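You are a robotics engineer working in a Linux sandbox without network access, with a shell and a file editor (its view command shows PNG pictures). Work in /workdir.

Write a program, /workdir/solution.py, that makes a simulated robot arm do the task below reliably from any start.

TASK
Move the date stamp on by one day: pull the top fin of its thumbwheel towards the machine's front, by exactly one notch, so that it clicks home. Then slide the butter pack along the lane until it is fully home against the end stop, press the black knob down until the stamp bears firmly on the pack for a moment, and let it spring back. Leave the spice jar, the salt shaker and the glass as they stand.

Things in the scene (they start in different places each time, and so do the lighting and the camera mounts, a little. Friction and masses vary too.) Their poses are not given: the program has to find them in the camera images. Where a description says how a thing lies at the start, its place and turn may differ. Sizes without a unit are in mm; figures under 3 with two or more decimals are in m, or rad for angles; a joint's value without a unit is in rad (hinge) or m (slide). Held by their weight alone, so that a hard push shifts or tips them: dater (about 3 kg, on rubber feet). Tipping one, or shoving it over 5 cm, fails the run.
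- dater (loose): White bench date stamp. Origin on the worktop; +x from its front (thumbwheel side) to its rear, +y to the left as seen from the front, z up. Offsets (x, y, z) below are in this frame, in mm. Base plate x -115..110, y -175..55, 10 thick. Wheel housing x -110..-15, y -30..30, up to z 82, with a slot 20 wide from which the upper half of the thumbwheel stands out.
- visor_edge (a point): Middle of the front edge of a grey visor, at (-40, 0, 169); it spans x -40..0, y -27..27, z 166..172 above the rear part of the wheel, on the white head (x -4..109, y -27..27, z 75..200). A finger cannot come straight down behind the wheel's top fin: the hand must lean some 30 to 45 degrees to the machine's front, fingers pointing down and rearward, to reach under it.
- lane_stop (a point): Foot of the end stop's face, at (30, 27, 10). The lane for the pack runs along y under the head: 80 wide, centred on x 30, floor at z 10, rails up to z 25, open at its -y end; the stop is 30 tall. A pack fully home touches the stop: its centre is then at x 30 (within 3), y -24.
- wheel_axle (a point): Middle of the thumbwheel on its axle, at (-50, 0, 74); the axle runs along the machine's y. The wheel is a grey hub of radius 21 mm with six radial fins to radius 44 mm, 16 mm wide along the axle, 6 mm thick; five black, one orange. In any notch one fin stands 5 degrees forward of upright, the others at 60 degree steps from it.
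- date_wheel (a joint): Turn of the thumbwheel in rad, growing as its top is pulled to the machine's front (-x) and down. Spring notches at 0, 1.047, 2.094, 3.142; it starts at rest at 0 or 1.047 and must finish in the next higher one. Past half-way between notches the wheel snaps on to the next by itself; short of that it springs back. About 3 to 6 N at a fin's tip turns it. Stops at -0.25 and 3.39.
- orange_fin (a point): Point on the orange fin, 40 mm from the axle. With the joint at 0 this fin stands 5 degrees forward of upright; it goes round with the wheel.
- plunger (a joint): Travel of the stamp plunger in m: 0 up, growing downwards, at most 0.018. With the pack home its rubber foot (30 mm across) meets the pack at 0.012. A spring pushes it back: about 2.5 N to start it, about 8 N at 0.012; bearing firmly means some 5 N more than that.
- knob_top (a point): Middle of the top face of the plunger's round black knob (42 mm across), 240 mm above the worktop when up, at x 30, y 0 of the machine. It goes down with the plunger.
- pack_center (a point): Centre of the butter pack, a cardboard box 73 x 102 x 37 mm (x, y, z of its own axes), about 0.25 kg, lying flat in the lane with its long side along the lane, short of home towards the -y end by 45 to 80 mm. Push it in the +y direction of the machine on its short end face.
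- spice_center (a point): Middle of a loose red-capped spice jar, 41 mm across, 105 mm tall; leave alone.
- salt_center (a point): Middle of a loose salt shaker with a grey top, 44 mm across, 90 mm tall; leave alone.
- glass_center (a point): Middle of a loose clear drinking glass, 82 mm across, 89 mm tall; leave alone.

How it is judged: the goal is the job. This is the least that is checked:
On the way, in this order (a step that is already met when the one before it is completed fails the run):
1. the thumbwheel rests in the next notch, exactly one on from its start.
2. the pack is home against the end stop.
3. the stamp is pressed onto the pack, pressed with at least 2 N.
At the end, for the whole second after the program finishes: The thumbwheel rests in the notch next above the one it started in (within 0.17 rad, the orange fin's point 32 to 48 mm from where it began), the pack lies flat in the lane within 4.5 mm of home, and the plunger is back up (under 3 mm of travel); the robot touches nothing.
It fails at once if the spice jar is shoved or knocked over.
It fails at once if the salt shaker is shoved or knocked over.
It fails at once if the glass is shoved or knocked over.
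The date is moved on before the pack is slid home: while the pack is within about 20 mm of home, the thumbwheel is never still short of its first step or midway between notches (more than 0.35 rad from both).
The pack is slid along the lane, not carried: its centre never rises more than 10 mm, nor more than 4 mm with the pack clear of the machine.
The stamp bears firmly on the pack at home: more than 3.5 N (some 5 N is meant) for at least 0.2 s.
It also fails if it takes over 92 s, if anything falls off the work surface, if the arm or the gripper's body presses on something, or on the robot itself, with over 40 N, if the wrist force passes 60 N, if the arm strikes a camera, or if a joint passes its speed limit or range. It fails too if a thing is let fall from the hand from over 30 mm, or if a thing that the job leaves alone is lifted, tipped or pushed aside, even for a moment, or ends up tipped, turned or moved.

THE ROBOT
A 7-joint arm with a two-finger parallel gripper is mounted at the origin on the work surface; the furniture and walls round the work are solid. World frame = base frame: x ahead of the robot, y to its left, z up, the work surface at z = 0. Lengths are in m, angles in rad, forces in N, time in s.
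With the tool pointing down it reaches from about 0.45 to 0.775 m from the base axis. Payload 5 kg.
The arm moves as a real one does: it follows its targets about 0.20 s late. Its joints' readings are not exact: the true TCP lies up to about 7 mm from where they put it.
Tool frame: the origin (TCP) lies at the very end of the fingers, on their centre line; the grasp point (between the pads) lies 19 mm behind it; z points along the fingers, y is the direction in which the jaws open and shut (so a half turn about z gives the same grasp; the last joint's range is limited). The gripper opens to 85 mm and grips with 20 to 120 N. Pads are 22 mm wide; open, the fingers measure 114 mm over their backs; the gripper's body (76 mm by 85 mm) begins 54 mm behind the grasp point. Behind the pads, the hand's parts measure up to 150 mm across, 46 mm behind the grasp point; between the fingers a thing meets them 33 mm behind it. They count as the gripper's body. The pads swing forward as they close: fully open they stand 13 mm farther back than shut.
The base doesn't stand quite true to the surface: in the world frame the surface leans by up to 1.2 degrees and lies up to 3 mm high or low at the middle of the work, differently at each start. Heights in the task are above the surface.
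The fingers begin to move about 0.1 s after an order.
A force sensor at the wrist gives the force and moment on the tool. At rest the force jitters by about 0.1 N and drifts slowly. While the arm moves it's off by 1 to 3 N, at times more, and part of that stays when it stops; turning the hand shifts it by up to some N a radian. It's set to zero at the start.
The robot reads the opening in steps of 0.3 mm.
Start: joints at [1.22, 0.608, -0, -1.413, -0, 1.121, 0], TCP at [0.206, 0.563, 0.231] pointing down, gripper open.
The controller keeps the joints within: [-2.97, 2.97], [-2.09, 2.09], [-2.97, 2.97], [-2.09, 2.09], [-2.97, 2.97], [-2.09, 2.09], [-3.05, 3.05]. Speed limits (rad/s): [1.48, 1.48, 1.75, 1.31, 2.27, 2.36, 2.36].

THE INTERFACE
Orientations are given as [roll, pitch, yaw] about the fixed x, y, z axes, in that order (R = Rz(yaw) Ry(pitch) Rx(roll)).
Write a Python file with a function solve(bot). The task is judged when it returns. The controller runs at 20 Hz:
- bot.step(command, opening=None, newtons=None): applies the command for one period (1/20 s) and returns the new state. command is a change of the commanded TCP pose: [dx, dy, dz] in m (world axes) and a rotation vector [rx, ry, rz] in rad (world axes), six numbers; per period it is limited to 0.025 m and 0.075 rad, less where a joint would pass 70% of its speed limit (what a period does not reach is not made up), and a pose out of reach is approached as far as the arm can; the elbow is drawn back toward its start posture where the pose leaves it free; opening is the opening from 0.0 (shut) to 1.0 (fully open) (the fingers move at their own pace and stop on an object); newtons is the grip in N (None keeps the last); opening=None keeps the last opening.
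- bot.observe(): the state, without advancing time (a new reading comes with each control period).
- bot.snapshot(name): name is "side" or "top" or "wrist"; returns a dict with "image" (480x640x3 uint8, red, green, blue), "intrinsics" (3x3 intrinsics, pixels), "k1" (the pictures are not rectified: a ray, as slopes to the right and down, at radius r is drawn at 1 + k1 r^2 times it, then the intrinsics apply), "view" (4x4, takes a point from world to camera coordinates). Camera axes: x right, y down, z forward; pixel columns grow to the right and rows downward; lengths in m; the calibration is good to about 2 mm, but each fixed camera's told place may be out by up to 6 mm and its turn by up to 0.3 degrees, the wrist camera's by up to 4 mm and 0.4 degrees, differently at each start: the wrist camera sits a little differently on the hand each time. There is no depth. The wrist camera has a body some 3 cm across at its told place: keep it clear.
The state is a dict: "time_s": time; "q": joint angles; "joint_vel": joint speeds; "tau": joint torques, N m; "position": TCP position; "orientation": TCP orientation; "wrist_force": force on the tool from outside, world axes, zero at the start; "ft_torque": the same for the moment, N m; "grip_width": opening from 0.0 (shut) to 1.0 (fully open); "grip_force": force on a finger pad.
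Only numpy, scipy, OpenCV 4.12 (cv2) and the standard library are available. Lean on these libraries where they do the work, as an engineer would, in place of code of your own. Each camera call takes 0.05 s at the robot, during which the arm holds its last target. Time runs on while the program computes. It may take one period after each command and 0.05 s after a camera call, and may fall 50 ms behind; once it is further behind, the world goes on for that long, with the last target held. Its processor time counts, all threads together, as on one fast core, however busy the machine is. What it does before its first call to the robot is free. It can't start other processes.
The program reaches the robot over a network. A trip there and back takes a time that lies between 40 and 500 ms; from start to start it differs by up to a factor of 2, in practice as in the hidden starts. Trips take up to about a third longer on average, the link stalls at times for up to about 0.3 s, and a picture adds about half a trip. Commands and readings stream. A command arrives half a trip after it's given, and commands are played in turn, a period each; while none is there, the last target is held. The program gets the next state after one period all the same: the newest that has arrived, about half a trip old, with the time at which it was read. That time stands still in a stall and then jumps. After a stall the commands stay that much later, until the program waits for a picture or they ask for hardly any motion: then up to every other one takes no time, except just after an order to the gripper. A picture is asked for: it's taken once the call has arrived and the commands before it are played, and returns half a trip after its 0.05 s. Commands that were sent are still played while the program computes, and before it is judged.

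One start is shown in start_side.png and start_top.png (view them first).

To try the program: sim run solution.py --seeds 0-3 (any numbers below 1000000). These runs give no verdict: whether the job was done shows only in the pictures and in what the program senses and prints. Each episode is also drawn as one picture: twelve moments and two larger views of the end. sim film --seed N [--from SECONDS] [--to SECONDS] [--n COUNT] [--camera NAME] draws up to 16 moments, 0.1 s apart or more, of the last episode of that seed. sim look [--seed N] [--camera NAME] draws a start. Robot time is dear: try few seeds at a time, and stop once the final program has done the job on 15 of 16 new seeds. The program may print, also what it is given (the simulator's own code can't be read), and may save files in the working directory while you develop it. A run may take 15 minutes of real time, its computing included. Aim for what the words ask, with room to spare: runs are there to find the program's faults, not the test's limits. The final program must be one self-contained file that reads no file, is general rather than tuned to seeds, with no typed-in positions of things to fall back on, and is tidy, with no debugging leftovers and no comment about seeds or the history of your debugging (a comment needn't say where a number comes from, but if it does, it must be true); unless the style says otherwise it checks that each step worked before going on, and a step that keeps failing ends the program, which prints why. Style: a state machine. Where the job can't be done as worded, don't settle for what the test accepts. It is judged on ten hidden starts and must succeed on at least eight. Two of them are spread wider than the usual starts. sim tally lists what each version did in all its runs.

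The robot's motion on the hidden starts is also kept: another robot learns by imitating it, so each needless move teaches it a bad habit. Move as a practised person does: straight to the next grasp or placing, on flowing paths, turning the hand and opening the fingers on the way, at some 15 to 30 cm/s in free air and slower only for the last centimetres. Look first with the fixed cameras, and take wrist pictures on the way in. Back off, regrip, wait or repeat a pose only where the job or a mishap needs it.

View /workdir/start_side.png

View /workdir/start_top.png

```bash
cd /workdir; ls -la; sim --help; sim run --help; sim look --help; sim film --help; nproc; python3 -V; python3 -c "import numpy,scipy,cv2;print(numpy.__version__,scipy.__version__,cv2.__version__)"; pip list 2>/dev/null
```

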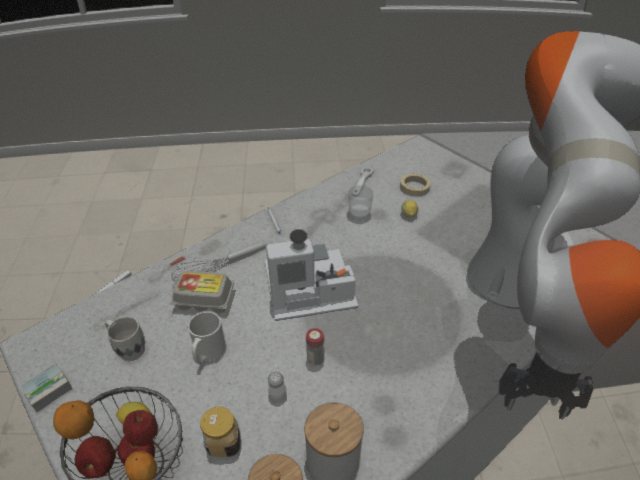

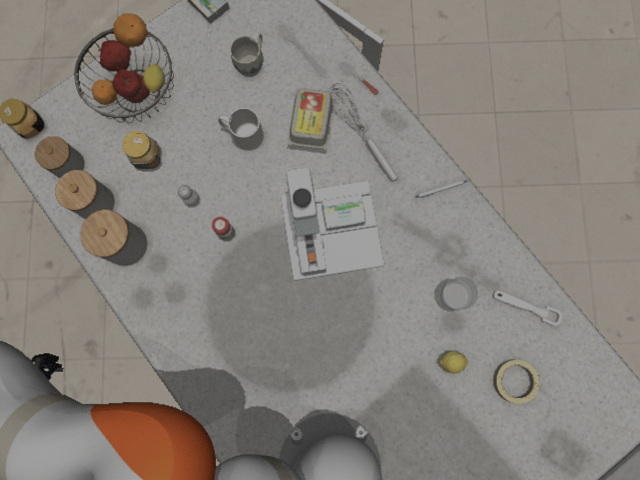

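```text
total 844
drwxr-xr-x  3 agent agent   4096 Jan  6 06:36 .
drwxr-xr-x 23 root  root    4096 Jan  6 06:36 ..
drwxr-xr-x  2 agent agent   4096 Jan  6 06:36 pics
-rw-r--r--  1 agent agent 426451 Jan  1  1970 start_side.png
-rw-r--r--  1 agent agent 420267 Jan  1  1970 start_top.png
usage: sim [-h] {run,look,film,tally} ...

positional arguments:
  {run,look,film,tally}

options:
  -h, --help            show this help message and exit
usage: sim run [-h] [--seeds SEEDS] [--film] program

positional arguments:
  program

options:
  -h, --help     show this help message and exit
  --seeds SEEDS
  --film
usage: sim look [-h] [--seed SEED] [--camera CAMERA]

options:
  -h, --help       show this help message and exit
  --seed SEED
  --camera CAMERA
usage: sim film [-h] [--seed SEED] [--from START] [--to STOP] [--n N]
                [--camera CAMERA]

options:
  -h, --help       show this help message and exit
  --seed SEED
  --from START
  --to STOP
  --n N
  --camera CAMERA
4
Python 3.13.15
2.3.5 1.16.1 4.12.0
```

View /workdir/pics/look_1.png

View /workdir/pics/look_2.png

View /workdir/pics/look_3.png

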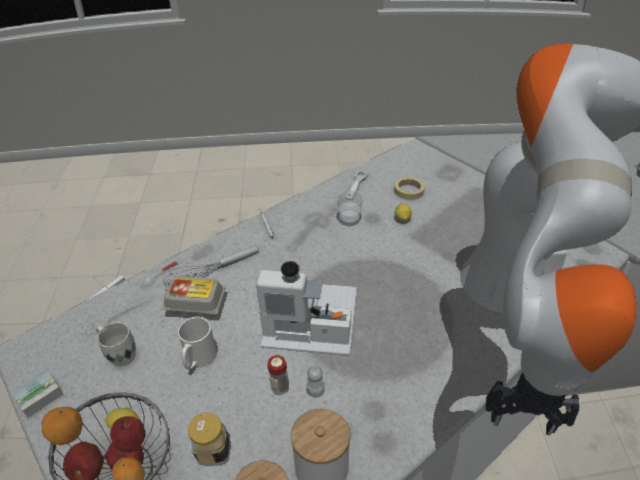

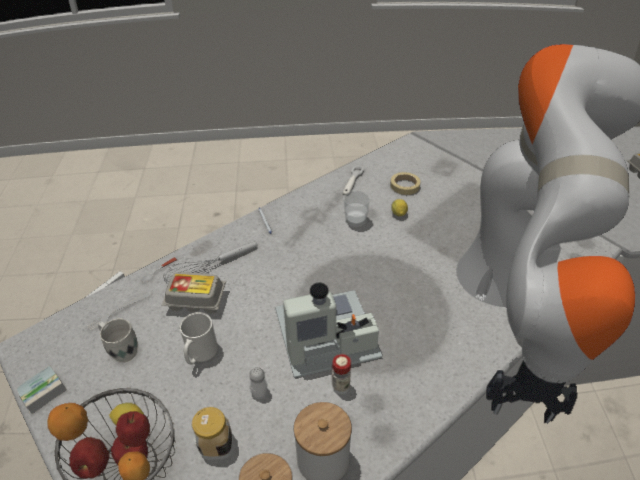

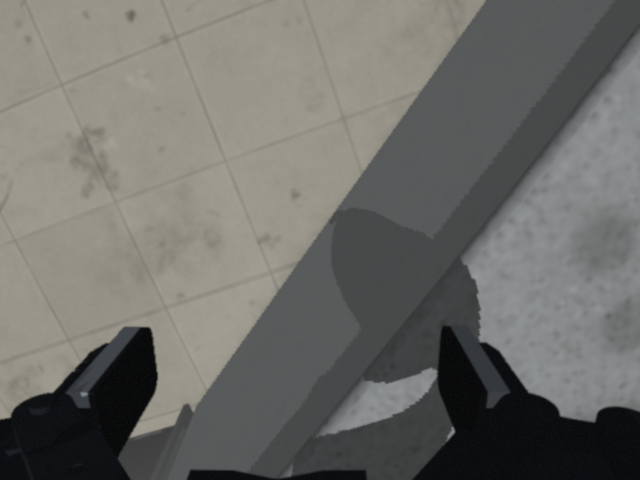

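```bash
cd /workdir; mkdir -p data dev; cat > dev/probe.py <<'E'
import pickle, time, os, numpy as np
def solve(bot):
    np.set_printoptions(precision=4, suppress=True)
    s=bot.observe(); print(s)
    d={'s':s}
    for n in ('top','side','wrist'):
        d[n]=bot.snapshot(n); print(n, {k:v for k,v in d[n].items() if k!='image'}, bot.observe()['time_s'])
        print(np.linalg.inv(d[n]['view']))
    k=len([f for f in os.listdir('data') if f.startswith('probe')])
    pickle.dump(d,open('data/probe_%d_%d.pkl'%(k,int(abs(d['top']['view'][0,3])*1e6)),'wb'))
E
sim run dev/probe.py --seeds 0-1; ls data; for s in 2 3 4 5 6 7 8 9 10 11 12 13; do sim look --seed $s --camera top; done
```

```text
seed 0: ran (2.22 s)
  peaks (forces smoothed over 0.04 s; joint_speed as a share of its limit): {'wrist_N': 0.04, 'joint_speed': 0.0}
  printed:
    {'time_s': 0.0, 'q': array([ 1.22  ,  0.6078,  0.    , -1.4132, -0.    ,  1.1206,  0.    ]), 'joint_vel': array([-0.0026, -0.0011, -0.002 , -0.0004,  0.0013,  0.0037,  0.0004]), 'tau': array([ -0.2805, -58.7241,  -0.5191,  23.668 ,  -0.6398,   0.0438,
             0.019 ]), 'position': array([0.2062, 0.5634, 0.2313]), 'orientation': array([-3.1416,  0.    ,  1.22  ]), 'wrist_force': array([0., 0., 0.]), 'ft_torque': array([-0.0021, -0.0013, -0.0031]), 'grip_force': 0.0, 'grip_width': 0.9999999999999999}
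    top {'intrinsics': array([[583.2233,   0.    , 321.0406],
           [  0.    , 583.2233, 246.1575],
           [  0.    ,   0.    ,   1.    ]]), 'k1': -0.02362796407564119, 'view': array([[ 0.0026, -1.    , -0.0086,  0.0237],
           [-0.9808, -0.0008, -0.1952,  0.5477],
           [ 0.1952,  0.009 , -0.9807,  1.3683],
           [ 0.    ,  0.    ,  0.    ,  1.    ]])} 0.2167
    [[ 0.0026 -0.9808  0.1952  0.27  ]
     [-1.     -0.0008  0.009   0.0118]
     [-0.0086 -0.1952 -0.9807  1.4491]
     [ 0.      0.      0.      1.    ]]
    side {'intrinsics': array([[519.8585,   0.    , 323.0534],
           [  0.    , 519.8585, 246.7534],
           [  0.    ,   0.    ,   1.    ]]), 'k1': -0.14624273267402862, 'view': array([[-0.9975,  0.0697, -0.0076,  0.5068],
           [ 0.0526,  0.6729, -0.7379,  0.0946],
           [-0.0463, -0.7365, -0.6749,  1.4544],
           [ 0.    ,  0.    ,  0.    ,  1.    ]])} 0.55
    [[-0.9975  0.0526 -0.0463  0.568 ]
     [ 0.0697  0.6729 -0.7365  0.9722]
     [-0.0076 -0.7379 -0.6749  1.0552]
     [ 0.      0.      0.      1.    ]]
    wrist {'intrinsics': array([[479.4899,   0.    , 325.831 ],
           [  0.    , 479.4899, 241.4582],
           [  0.    ,   0.    ,   1.    ]]), 'k1': -0.07537423167985544, 'view': array([[ 0.9392, -0.3433, -0.0003, -0.0111],
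           [-0.3302, -0.9037,  0.2725,  0.5418],
           [-0.0939, -0.2559, -0.9621,  0.5419],
           [ 0.    ,  0.    ,  0.    ,  1.    ]])} 0.8417
    [[ 0.9392 -0.3302 -0.0939  0.2402]
     [-0.3433 -0.9037 -0.2559  0.6245]
     [-0.0003  0.2725 -0.9621  0.3737]
     [ 0.      0.      0.      1.    ]]
seed 1: ran (2.22 s)
  peaks (forces smoothed over 0.04 s; joint_speed as a share of its limit): {'wrist_N': 0.03, 'joint_speed': 0.0}
  printed:
    {'time_s': 0.0, 'q': array([ 1.22  ,  0.6078,  0.    , -1.4132,  0.    ,  1.1206, -0.    ]), 'joint_vel': array([-0.002 , -0.    ,  0.0026,  0.002 ,  0.0013,  0.0023,  0.0012]), 'tau': array([ -0.9254, -58.1067,  -0.8067,  23.9391,  -0.6547,   0.0042,
             0.0187]), 'position': array([0.2062, 0.5634, 0.2313]), 'orientation': array([-3.1416,  0.    ,  1.22  ]), 'wrist_force': array([0., 0., 0.]), 'ft_torque': array([ 0.0031, -0.0071,  0.0021]), 'grip_force': 0.0, 'grip_width': 0.9999999999999999}
    top {'intrinsics': array([[583.2233,   0.    , 321.0406],
           [  0.    , 583.2233, 246.1575],
           [  0.    ,   0.    ,   1.    ]]), 'k1': -0.02362796407564119, 'view': array([[-0.019 , -0.9998,  0.0049,  0.0173],
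           [-0.9877,  0.018 , -0.1553,  0.5136],
           [ 0.1551, -0.0078, -0.9879,  1.3826],
           [ 0.    ,  0.    ,  0.    ,  1.    ]])} 0.2
    [[-0.019  -0.9877  0.1551  0.2932]
     [-0.9998  0.018  -0.0078  0.0189]
     [ 0.0049 -0.1553 -0.9879  1.4454]
     [ 0.      0.      0.      1.    ]]
    side {'intrinsics': array([[519.8585,   0.    , 323.0534],
           [  0.    , 519.8585, 246.7534],
           [  0.    ,   0.    ,   1.    ]]), 'k1': -0.14624273267402862, 'view': array([[-0.9962,  0.0859,  0.0109,  0.504 ],
           [ 0.0499,  0.6717, -0.7392,  0.0903],
           [-0.0708, -0.7358, -0.6734,  1.4867],
           [ 0.    ,  0.    ,  0.    ,  1.    ]])} 0.5167
    [[-0.9962  0.0499 -0.0708  0.6028]
     [ 0.0859  0.6717 -0.7358  0.99  ]
     [ 0.0109 -0.7392 -0.6734  1.0625]
     [ 0.      0.      0.      1.    ]]
    wrist {'intrinsics': array([[479.4899,   0.    , 325.831 ],
           [  0.    , 479.4899, 241.4582],
           [  0.    ,   0.    ,   1.    ]]), 'k1': -0.07537423167985544, 'view': array([[ 0.9392, -0.3433, -0.0003, -0.0111],
           [-0.3302, -0.9037,  0.2725,  0.5418],
           [-0.0939, -0.2559, -0.9621,  0.5419],
           [ 0.    ,  0.    ,  0.    ,  1.    ]])} 0.8167
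    [[ 0.9392 -0.3302 -0.0939  0.2402]
     [-0.3433 -0.9037 -0.2559  0.6245]
     [-0.0003  0.2725 -0.9621  0.3737]
     [ 0.      0.      0.      1.    ]]
2 run
probe_0_23677.pkl
probe_1_17319.pkl
picture: /workdir/pics/look_4.png
picture: /workdir/pics/look_5.png
picture: /workdir/pics/look_6.png
picture: /workdir/pics/look_7.png
picture: /workdir/pics/look_8.png
picture: /workdir/pics/look_9.png
picture: /workdir/pics/look_10.png
picture: /workdir/pics/look_11.png
picture: /workdir/pics/look_12.png
picture: /workdir/pics/look_13.png
picture: /workdir/pics/look_14.png
picture: /workdir/pics/look_15.png
```

```bash
cd /workdir; cat > dev/m.py <<'E'
import cv2, numpy as np
ims=[cv2.imread(f'pics/look_{i}.png')[110:370,170:490] for i in range(4,16)]
ims=[cv2.resize(i,None,fx=1.5,fy=1.5,interpolation=cv2.INTER_CUBIC) for i in ims]
cv2.imwrite('pics/m.png',np.vstack([np.hstack(ims[i*4:i*4+4]) for i in range(3)]))
import pickle,glob
o=[]
for f in sorted(glob.glob('data/probe*')):
    d=pickle.load(open(f,'rb'))
    o.append(np.hstack([cv2.resize(d['top']['image'][160:320,230:410,::-1],None,fx=4,fy=4,interpolation=cv2.INTER_CUBIC),cv2.resize(d['side']['image'][240:400,230:410,::-1],None,fx=4,fy=4,interpolation=cv2.INTER_CUBIC)]))
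cv2.imwrite('pics/m2.png',np.vstack(o))
E
python3 dev/m.py
```

View /workdir/pics/m.png

View /workdir/pics/m2.png

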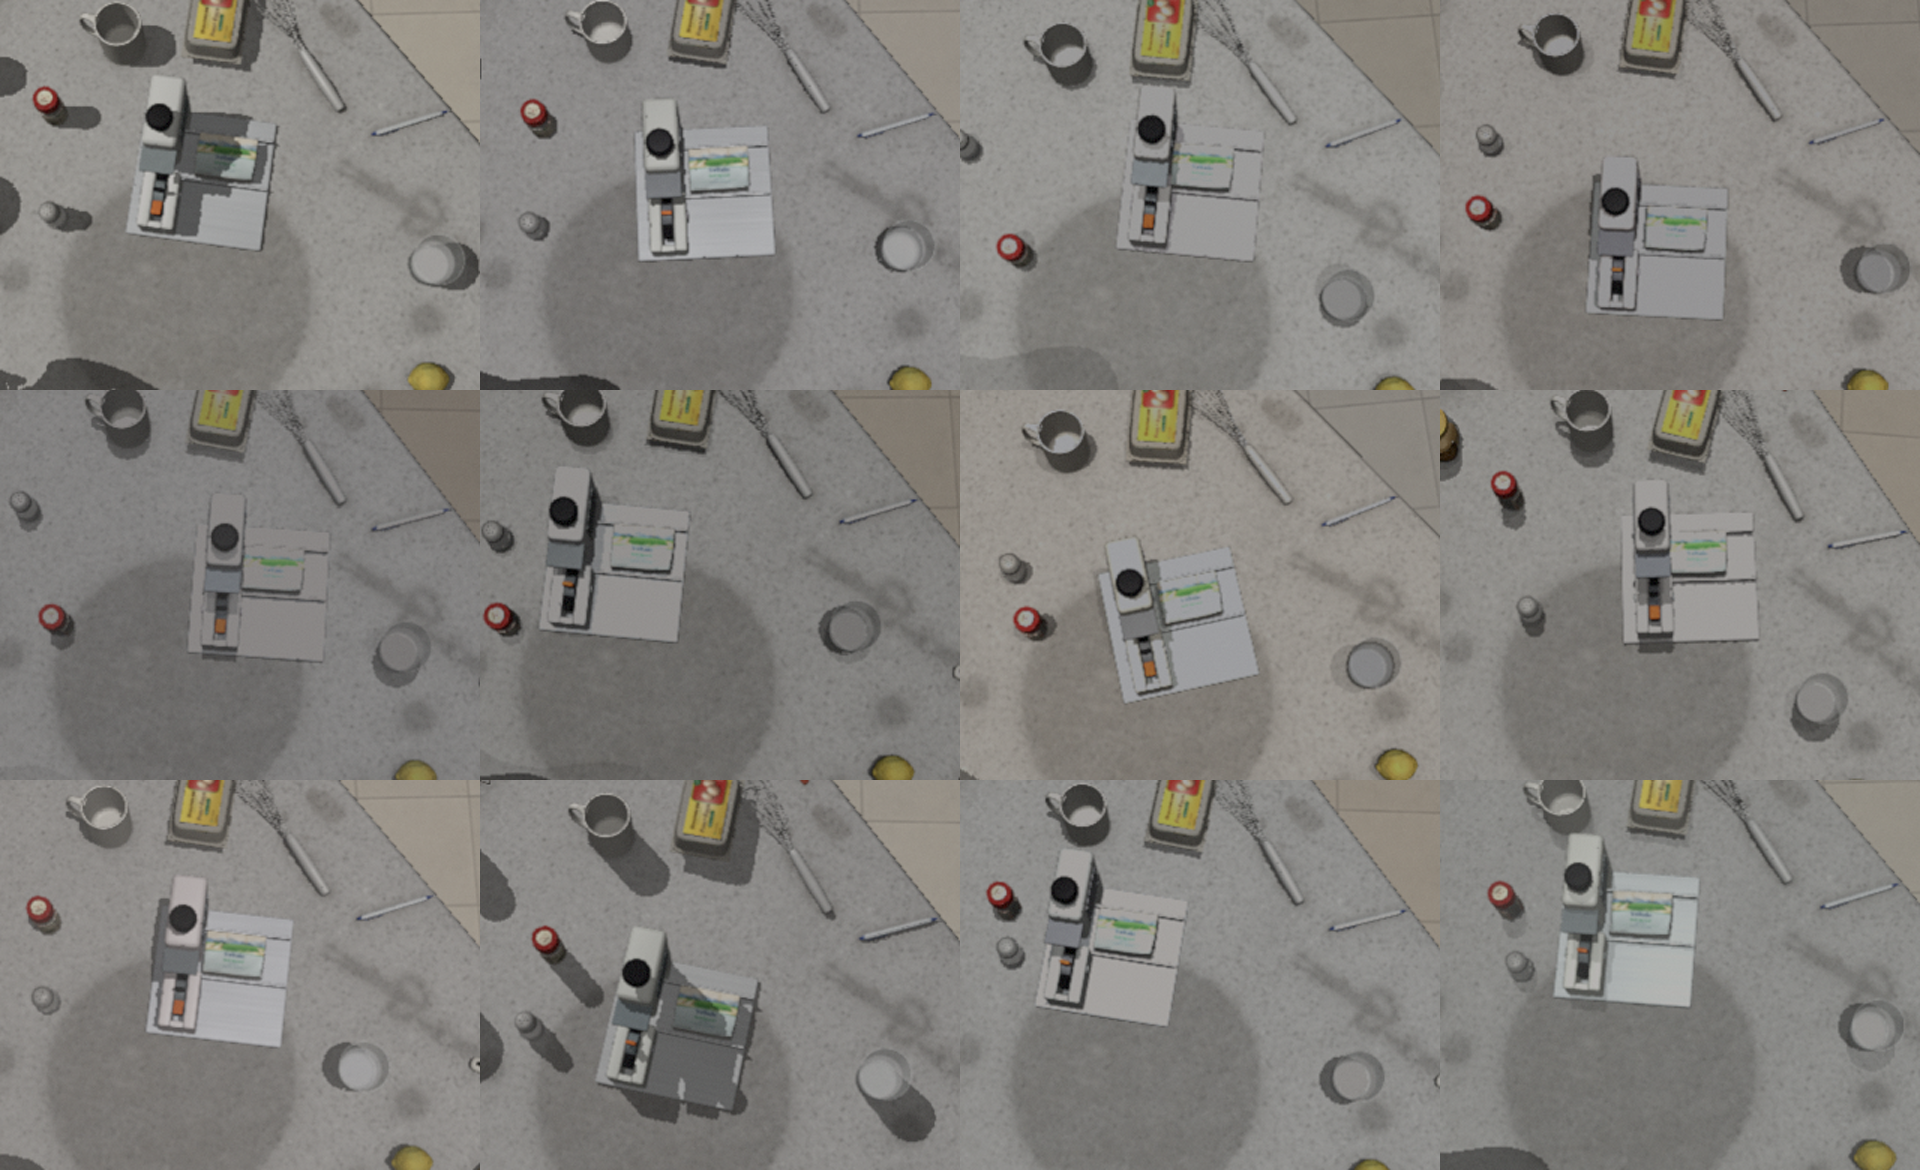

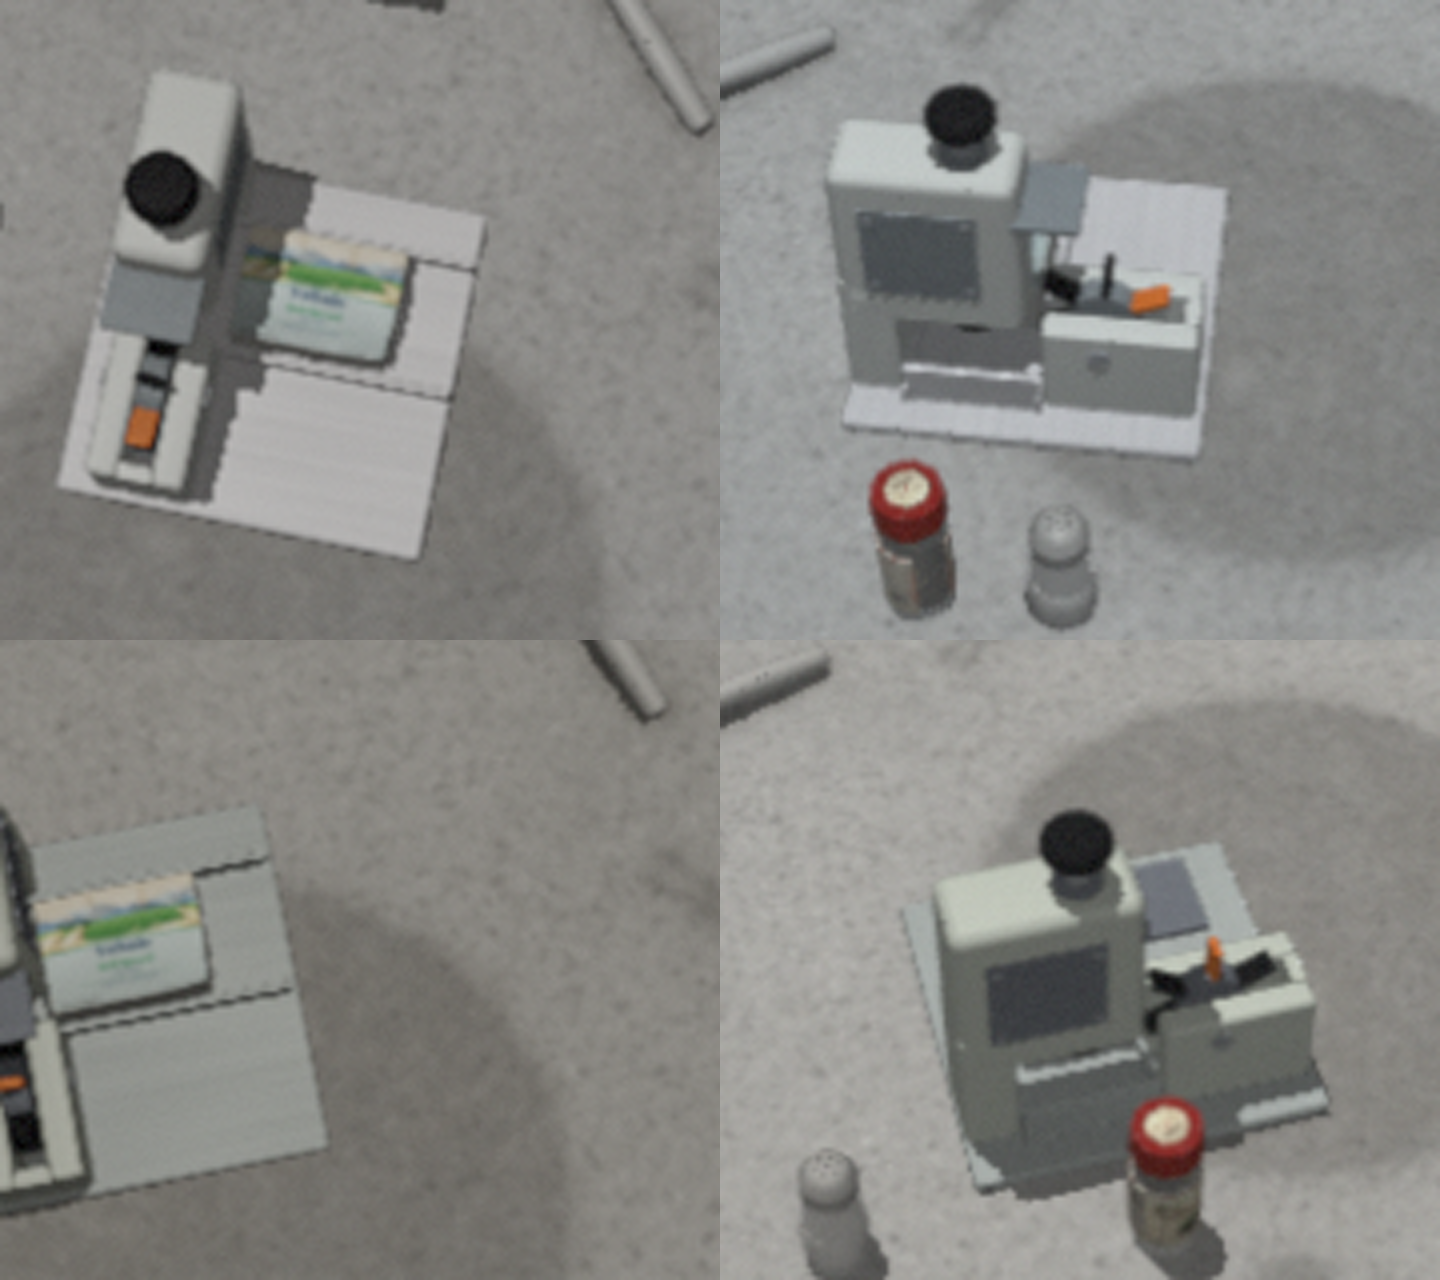

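```bash
cd /workdir; cat > dev/probe.py <<'E'
import pickle, os, numpy as np
def solve(bot):
    d={'s':bot.observe()}
    for n in ('top','side','wrist'):
        d[n]=bot.snapshot(n)
    k=int(abs(d['top']['view'][0,3])*1e6)
    print(k, bot.observe()['time_s'])
    pickle.dump(d,open('data/p_%d.pkl'%k,'wb'))
E
sim run dev/probe.py --seeds 2-13 > data/log1; cat data/log1 | grep -v -e peaks -e printed; ls data
python3 - <<'E'
import re,os,glob
t=open('data/log1').read()
for s,k in re.findall(r'seed (\d+):.*?printed:\s+(\d+)',t,re.S): os.rename(f'data/p_{k}.pkl',f'data/s{int(s):03d}.pkl')
os.rename('data/probe_0_23677.pkl','data/s000.pkl');os.rename('data/probe_1_17319.pkl','data/s001.pkl')
E
ls data pics
```

```text
seed 2: ran (2.28 s)
    29367 0.9
seed 3: ran (1.93 s)
    19860 0.5833
seed 4: ran (1.87 s)
    43950 0.5167
seed 5: ran (2.13 s)
    29790 0.7583
seed 6: ran (1.97 s)
    8263 0.6167
seed 7: ran (1.97 s)
    5137 0.6083
seed 8: ran (2.02 s)
    55275 0.6667
seed 9: ran (1.94 s)
    12990 0.5833
seed 10: ran (1.97 s)
    6070 0.6083
seed 11: ran (2.2 s)
    6424 0.825
seed 12: ran (2.19 s)
    6121 0.8167
seed 13: ran (1.97 s)
    32596 0.6167
12 run
log1
p_12990.pkl
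p_19860.pkl
p_29367.pkl
p_29790.pkl
p_32596.pkl
p_43950.pkl
p_5137.pkl
p_55275.pkl
p_6070.pkl
p_6121.pkl
p_6424.pkl
p_8263.pkl
probe_0_23677.pkl
probe_1_17319.pkl
data:
log1
s000.pkl
s001.pkl
s002.pkl
s003.pkl
s004.pkl
s005.pkl
s006.pkl
s007.pkl
s008.pkl
s009.pkl
s010.pkl
s011.pkl
s012.pkl
s013.pkl

pics:
look_1.png
look_10.png
look_11.png
look_12.png
look_13.png
look_14.png
look_15.png
look_2.png
look_3.png
look_4.png
look_5.png
look_6.png
look_7.png
look_8.png
look_9.png
m.png
m2.png
```

```bash
cd /workdir; cat > dev/v0.py <<'E'
import cv2, numpy as np, pickle, glob
from scipy.spatial.transform import Rotation as Rot
class View:
    def __init__(s,shot):
        s.img=shot['image']; s.K=shot['intrinsics']; s.k1=shot['k1']; s.T=np.array(shot['view']); s.eye=np.linalg.inv(s.T)[:3,3]
    def project(s,p):
        c=np.asarray(p)@s.T[:3,:3].T+s.T[:3,3]; u=c[...,:2]/c[...,2:]
        u=u*(1+s.k1*(u**2).sum(-1,keepdims=True)); return u*s.K[0,0]+s.K[:2,2]
    def ray(s,px):
        d=(np.asarray(px,float)-s.K[:2,2])/s.K[0,0]; u=d
        for _ in range(8): u=d/(1+s.k1*(u**2).sum(-1,keepdims=True))
        return np.concatenate([u,np.ones_like(u[...,:1])],-1)@s.T[:3,:3]
    def at(s,px,z):
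        r=s.ray(px); return s.eye+r*((z-s.eye[2])/r[...,2:])
def blobs(m,lo,hi):
    n,l,st,c=cv2.connectedComponentsWithStats(m.astype(np.uint8))
    return [(c[i],st[i]) for i in range(1,n) if lo<=st[i,4]<=hi]
if __name__=='__main__':
  for f in sorted(glob.glob('data/s0*.pkl')):
    d=pickle.load(open(f,'rb')); t=View(d['top']); s=View(d['side'])
    m=cv2.morphologyEx((t.img.max(2)<40).astype(np.uint8),cv2.MORPH_OPEN,cv2.getStructuringElement(2,(11,11)))
    hsv=cv2.cvtColor(t.img,cv2.COLOR_RGB2HSV)
    o=(hsv[...,0]>6)&(hsv[...,0]<18)&(hsv[...,1]>130)&(hsv[...,2]>50)
    for c,st in blobs(m,150,450):
        k=t.at(c,.238)
        for c2,st2 in blobs(o,5,150):
            p=t.at(c2,.105); dd=k-p
            if .06<np.hypot(*dd[:2])<.13:
                yaw=np.arctan2(dd[1],dd[0]); org=k[:2]-.03*np.array([np.cos(yaw),np.sin(yaw)])
                print(f,org.round(3),np.degrees(yaw).round(1),np.hypot(*dd[:2]).round(3),st[4],st2[4],t.img[int(c2[1]),int(c2[0])],t.img[int(c[1]),int(c[0])])
E
python3 dev/v0.py; python3 - <<'E'
import pickle,glob,cv2,numpy as np
o=[pickle.load(open(f,'rb'))['wrist']['image'][300:480,:,::-1] for f in sorted(glob.glob('data/s0*.pkl'))[:8]]
o=[(255*(i/255.)**0.6).astype(np.uint8) for i in o]
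cv2.imwrite('pics/m.png',cv2.resize(np.vstack([np.hstack(o[i*2:i*2+2]) for i in range(4)]),None,fx=1.5,fy=1.5,interpolation=cv2.INTER_CUBIC))
E
```

View /workdir/pics/m.png

```text
data/s000.pkl [0.569 0.137] -12.0 0.112 208 62 [168  97  53] [33 30 32]
data/s001.pkl [0.502 0.223] 9.5 0.082 251 24 [168  99  55] [17 18 17]
data/s002.pkl [0.603 0.109] -10.6 0.115 160 61 [171  98  54] [28 28 30]
data/s004.pkl [0.6   0.052] -9.2 0.111 237 60 [151  91  49] [31 30 32]
data/s007.pkl [0.584 0.197] -6.8 0.082 192 17 [134  89  43] [24 25 29]
data/s011.pkl [0.491 0.122] -10.6 0.08 242 16 [157  94  56] [26 28 26]
data/s012.pkl [0.603 0.198] -8.7 0.077 232 14 [155 102  54] [28 27 29]
```

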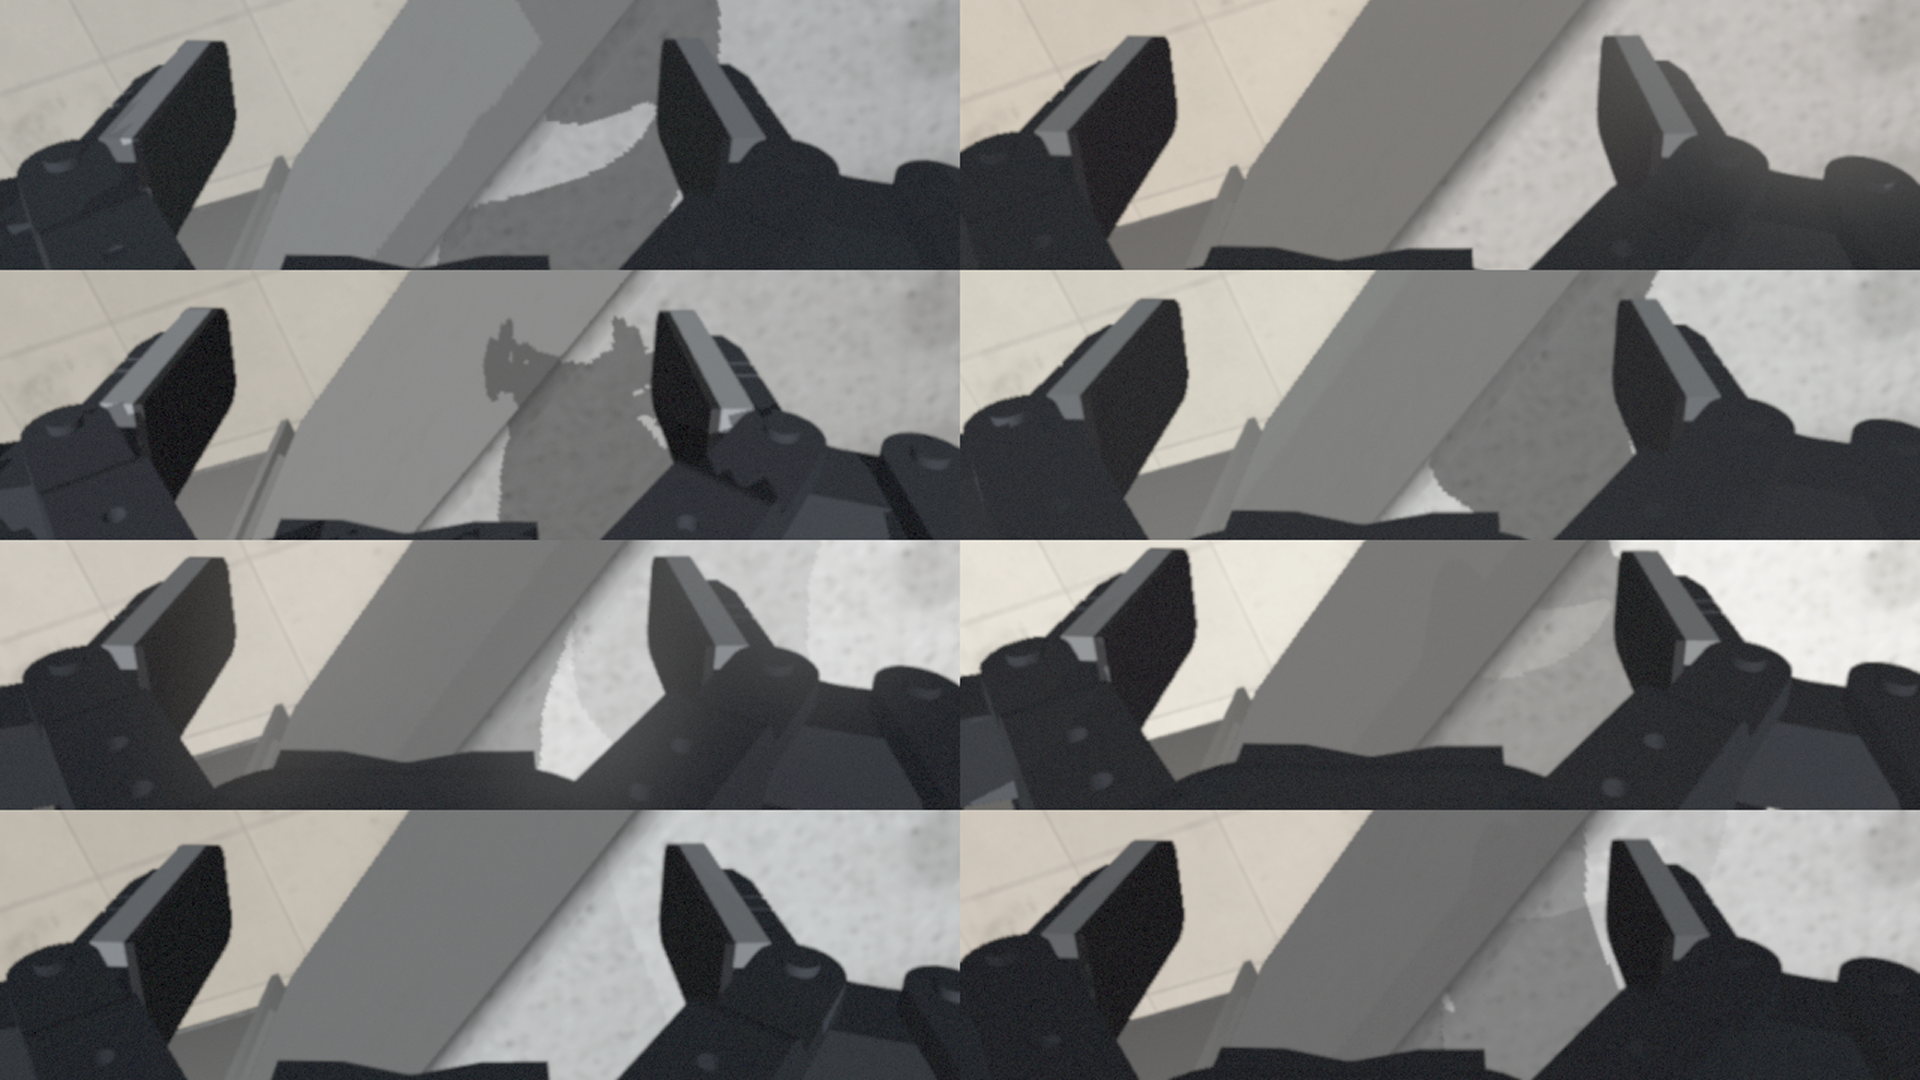

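```bash
cd /workdir; cat > dev/geo.py <<'E'
import numpy as np, itertools
from scipy.spatial.transform import Rotation as Rot
def boxpts(x,y,z0,z1,x1=None,y1=None,st=3):
    x1=x if x1 is None else x1; y1=y if y1 is None else y1
    P=[]
    zs=np.linspace(z0,z1,int(abs(z1-z0)/st)+2)
    for i,z in enumerate(zs):
        f=(z-z0)/(z1-z0); a=x+(x1-x)*f; b=y+(y1-y)*f
        xs=np.linspace(-a,a,int(2*a/st)+2); ys=np.linspace(-b,b,int(2*b/st)+2)
        if i==0: P+= [(u,v,z) for u in xs for v in ys]
        else: P+=[(u,s*b,z) for u in xs for s in(-1,1)]+[(s*a,v,z) for v in ys for s in(-1,1)]
    return np.array(P)
TIP=np.vstack([boxpts(11,8,0,-38,st=2),boxpts(8,14,-12,-44,14,20,st=2)])
HAND=np.vstack([TIP,boxpts(14,20,-38,-46,14,32),boxpts(20,14,-38,-100,20,22),boxpts(14,33,-46,-80,14,64),boxpts(14,64,-80,-110),boxpts(38,43,-76,-175,st=5),boxpts(17,17,-125,-160,st=6)+[69,11,0],boxpts(50,50,-175,-260,st=10)])
def sdbox(P,lo,hi):
    lo=np.array(lo,float);hi=np.array(hi,float); q=np.abs(P-(lo+hi)/2)-(hi-lo)/2
    return np.linalg.norm(np.maximum(q,0),axis=-1)+np.minimum(q.max(-1),0)
def body(P):
    return min(sdbox(P,(-40,-27,166),(0,27,172)).min(),sdbox(P,(-4,-27,75),(109,27,200)).min(),sdbox(P,(9,-21,200),(51,21,240)).min(),sdbox(P,(-110,-30,0),(-15,30,82)).min())
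def fin(P,deg):
    a=np.radians(deg); Q=P-[-50,0,74]; r=-Q[:,0]*np.sin(a)+Q[:,2]*np.cos(a); t=-Q[:,0]*np.cos(a)-Q[:,2]*np.sin(a)
    return sdbox(np.c_[t,Q[:,1],r],(-3,-8,0),(3,8,44)).min()
def hub(P):
    Q=P-[-50,0,74]; a=np.hypot(Q[:,0],Q[:,2])-21; b=np.abs(Q[:,1])-8
    return (np.hypot(np.maximum(a,0),np.maximum(b,0))+np.minimum(np.maximum(a,b),0)).min()
def orient(lean,az,spin):
    # az: 0 front, 90 left. spin: heading of tool x before leaning
    a=np.radians(az); d=np.array([-np.cos(a),np.sin(a),0]); ax=np.cross([0,0,1],d)
    return (Rot.from_rotvec(ax*np.radians(lean))*Rot.from_euler('xyz',[180,0,spin],degrees=True)).as_matrix()
def wristdist(org,yaw,p,R):
    w=(np.array(p)-299.4*R[:,2])/1e3; w=Rot.from_euler('z',yaw,degrees=True).apply(w)+[*org,0]
    return np.linalg.norm(w-[0,0,.36]),w
if __name__=='__main__':
  for lean in (30,35,40,45):
    for az in (0,20,35,50,65,80,90):
        out=[]
        for spin in range(-120,31,15):
            R=orient(lean,az,spin); H=HAND@R.T; T=TIP@R.T
            best=(-99,)
            for y in (-6,-3,0):
              for x in range(-44,-29,1):
                z=101-T[:,2].min(); p=np.array([x,y,z])
                f=fin(T+p,5)
                if f<3.5: continue
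                b=body(H+p); low=(H+p)[(H+p)[:,1]>75][:,2]
                best=max(best,(round(b,1),spin,x,y,round(z),round(fin(T+p,-55),1),round(low.min()) if len(low) else 999)); break
            out.append(best)
        out.sort(reverse=True); R=orient(lean,az,0)
        print(lean,az,[tuple(float(v) for v in o) for o in out[:3]],[round(float(wristdist(o,y,(-78,0,107),R)[0]),3) for o,y in(((.49,.12),-10),((.49,.06),12),((.55,.14),0),((.6,.2),-9))])
E
python3 dev/geo.py
```

```text
30 0 [(-99.0,), (-99.0,), (-99.0,)] [0.31, 0.268, 0.351, 0.443]
30 20 [(-99.0,), (-99.0,), (-99.0,)] [0.352, 0.273, 0.383, 0.485]
30 35 [(-99.0,), (-99.0,), (-99.0,)] [0.39, 0.294, 0.416, 0.522]
30 50 [(-2.9, 0.0, -30.0, -6.0, 108.0, 7.2, 145.0), (-2.9, -15.0, -30.0, 0.0, 108.0, 8.4, 146.0), (-3.0, 15.0, -30.0, 0.0, 107.0, 6.8, 142.0)] [0.429, 0.326, 0.454, 0.561]
30 65 [(-2.9, 15.0, -31.0, -3.0, 106.0, 4.7, 139.0), (-2.9, -15.0, -31.0, 0.0, 108.0, 6.9, 141.0), (-2.9, -30.0, -30.0, 0.0, 108.0, 7.9, 144.0)] [0.466, 0.363, 0.493, 0.599]
30 80 [(-2.9, 0.0, -34.0, -3.0, 106.0, 5.1, 138.0), (-2.9, -30.0, -32.0, 0.0, 108.0, 7.0, 141.0), (-3.0, -15.0, -33.0, 0.0, 107.0, 5.9, 138.0)] [0.501, 0.402, 0.531, 0.634]
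30 90 [(-4.9, -30.0, -32.0, 0.0, 107.0, 5.6, 139.0), (-5.2, -15.0, -33.0, 0.0, 106.0, 4.4, 136.0), (-5.6, -45.0, -32.0, 0.0, 108.0, 7.6, 143.0)] [0.521, 0.427, 0.554, 0.654]
35 0 [(-99.0,), (-99.0,), (-99.0,)] [0.294, 0.246, 0.331, 0.427]
35 20 [(-99.0,), (-99.0,), (-99.0,)] [0.344, 0.253, 0.369, 0.476]
35 35 [(-99.0,), (-99.0,), (-99.0,)] [0.388, 0.279, 0.408, 0.519]
35 50 [(-2.9, 0.0, -30.0, 0.0, 109.0, 8.2, 136.0), (-99.0,), (-99.0,)] [0.432, 0.316, 0.452, 0.564]
35 65 [(-2.9, 30.0, -30.0, 0.0, 106.0, 4.8, 130.0), (-2.9, 15.0, -30.0, -6.0, 107.0, 4.3, 133.0), (-2.9, -15.0, -31.0, 0.0, 109.0, 7.9, 134.0)] [0.475, 0.359, 0.497, 0.607]
35 80 [(-2.9, 0.0, -34.0, 0.0, 107.0, 5.3, 129.0), (-2.9, -30.0, -32.0, 0.0, 109.0, 7.9, 134.0), (-3.0, -15.0, -33.0, 0.0, 108.0, 6.4, 131.0)] [0.514, 0.404, 0.54, 0.646]
35 90 [(-2.9, -15.0, -33.0, 0.0, 107.0, 4.8, 130.0), (-3.0, -30.0, -33.0, 0.0, 108.0, 6.8, 132.0), (-3.0, -45.0, -32.0, 0.0, 109.0, 8.6, 136.0)] [0.537, 0.433, 0.566, 0.669]
40 0 [(-99.0,), (-99.0,), (-99.0,)] [0.28, 0.227, 0.314, 0.412]
40 20 [(-99.0,), (-99.0,), (-99.0,)] [0.338, 0.235, 0.357, 0.469]
40 35 [(-99.0,), (-99.0,), (-99.0,)] [0.387, 0.266, 0.403, 0.518]
40 50 [(-99.0,), (-99.0,), (-99.0,)] [0.437, 0.309, 0.452, 0.568]
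40 65 [(-2.2, 30.0, -30.0, 0.0, 107.0, 4.7, 123.0), (-2.5, -15.0, -31.0, 0.0, 109.0, 8.8, 128.0), (-2.7, -30.0, -30.0, 0.0, 110.0, 9.7, 132.0)] [0.484, 0.358, 0.502, 0.616]
40 80 [(-2.6, 15.0, -33.0, 0.0, 107.0, 4.3, 123.0), (-2.7, -75.0, -30.0, 0.0, 108.0, 5.0, 140.0), (-2.8, -30.0, -32.0, 0.0, 109.0, 8.8, 128.0)] [0.527, 0.408, 0.549, 0.659]
40 90 [(-2.7, -60.0, -31.0, 0.0, 110.0, 7.8, 133.0), (-2.7, -75.0, -32.0, 0.0, 109.0, 6.2, 137.0), (-2.8, -30.0, -33.0, 0.0, 109.0, 7.4, 126.0)] [0.552, 0.441, 0.578, 0.684]
45 0 [(-99.0,), (-99.0,), (-99.0,)] [0.269, 0.211, 0.298, 0.4]
45 20 [(-99.0,), (-99.0,), (-99.0,)] [0.334, 0.221, 0.348, 0.464]
45 35 [(-99.0,), (-99.0,), (-99.0,)] [0.389, 0.256, 0.399, 0.518]
45 50 [(-99.0,), (-99.0,), (-99.0,)] [0.443, 0.305, 0.454, 0.573]
45 65 [(-2.1, -15.0, -30.0, 0.0, 110.0, 9.1, 122.0), (-2.9, 15.0, -30.0, -3.0, 108.0, 4.5, 118.0), (-3.0, 0.0, -31.0, 0.0, 109.0, 7.1, 119.0)] [0.494, 0.359, 0.508, 0.625]
45 80 [(0.8, -75.0, -30.0, 0.0, 109.0, 4.7, 134.0), (-1.2, -90.0, -31.0, 0.0, 110.0, 5.0, 132.0), (-2.3, -30.0, -32.0, 0.0, 110.0, 9.5, 122.0)] [0.54, 0.414, 0.559, 0.672]
45 90 [(-1.2, -75.0, -32.0, 0.0, 110.0, 6.1, 130.0), (-2.5, -45.0, -33.0, 0.0, 110.0, 10.6, 124.0), (-2.7, -60.0, -31.0, 0.0, 111.0, 7.6, 126.0)] [0.567, 0.449, 0.59, 0.699]
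```

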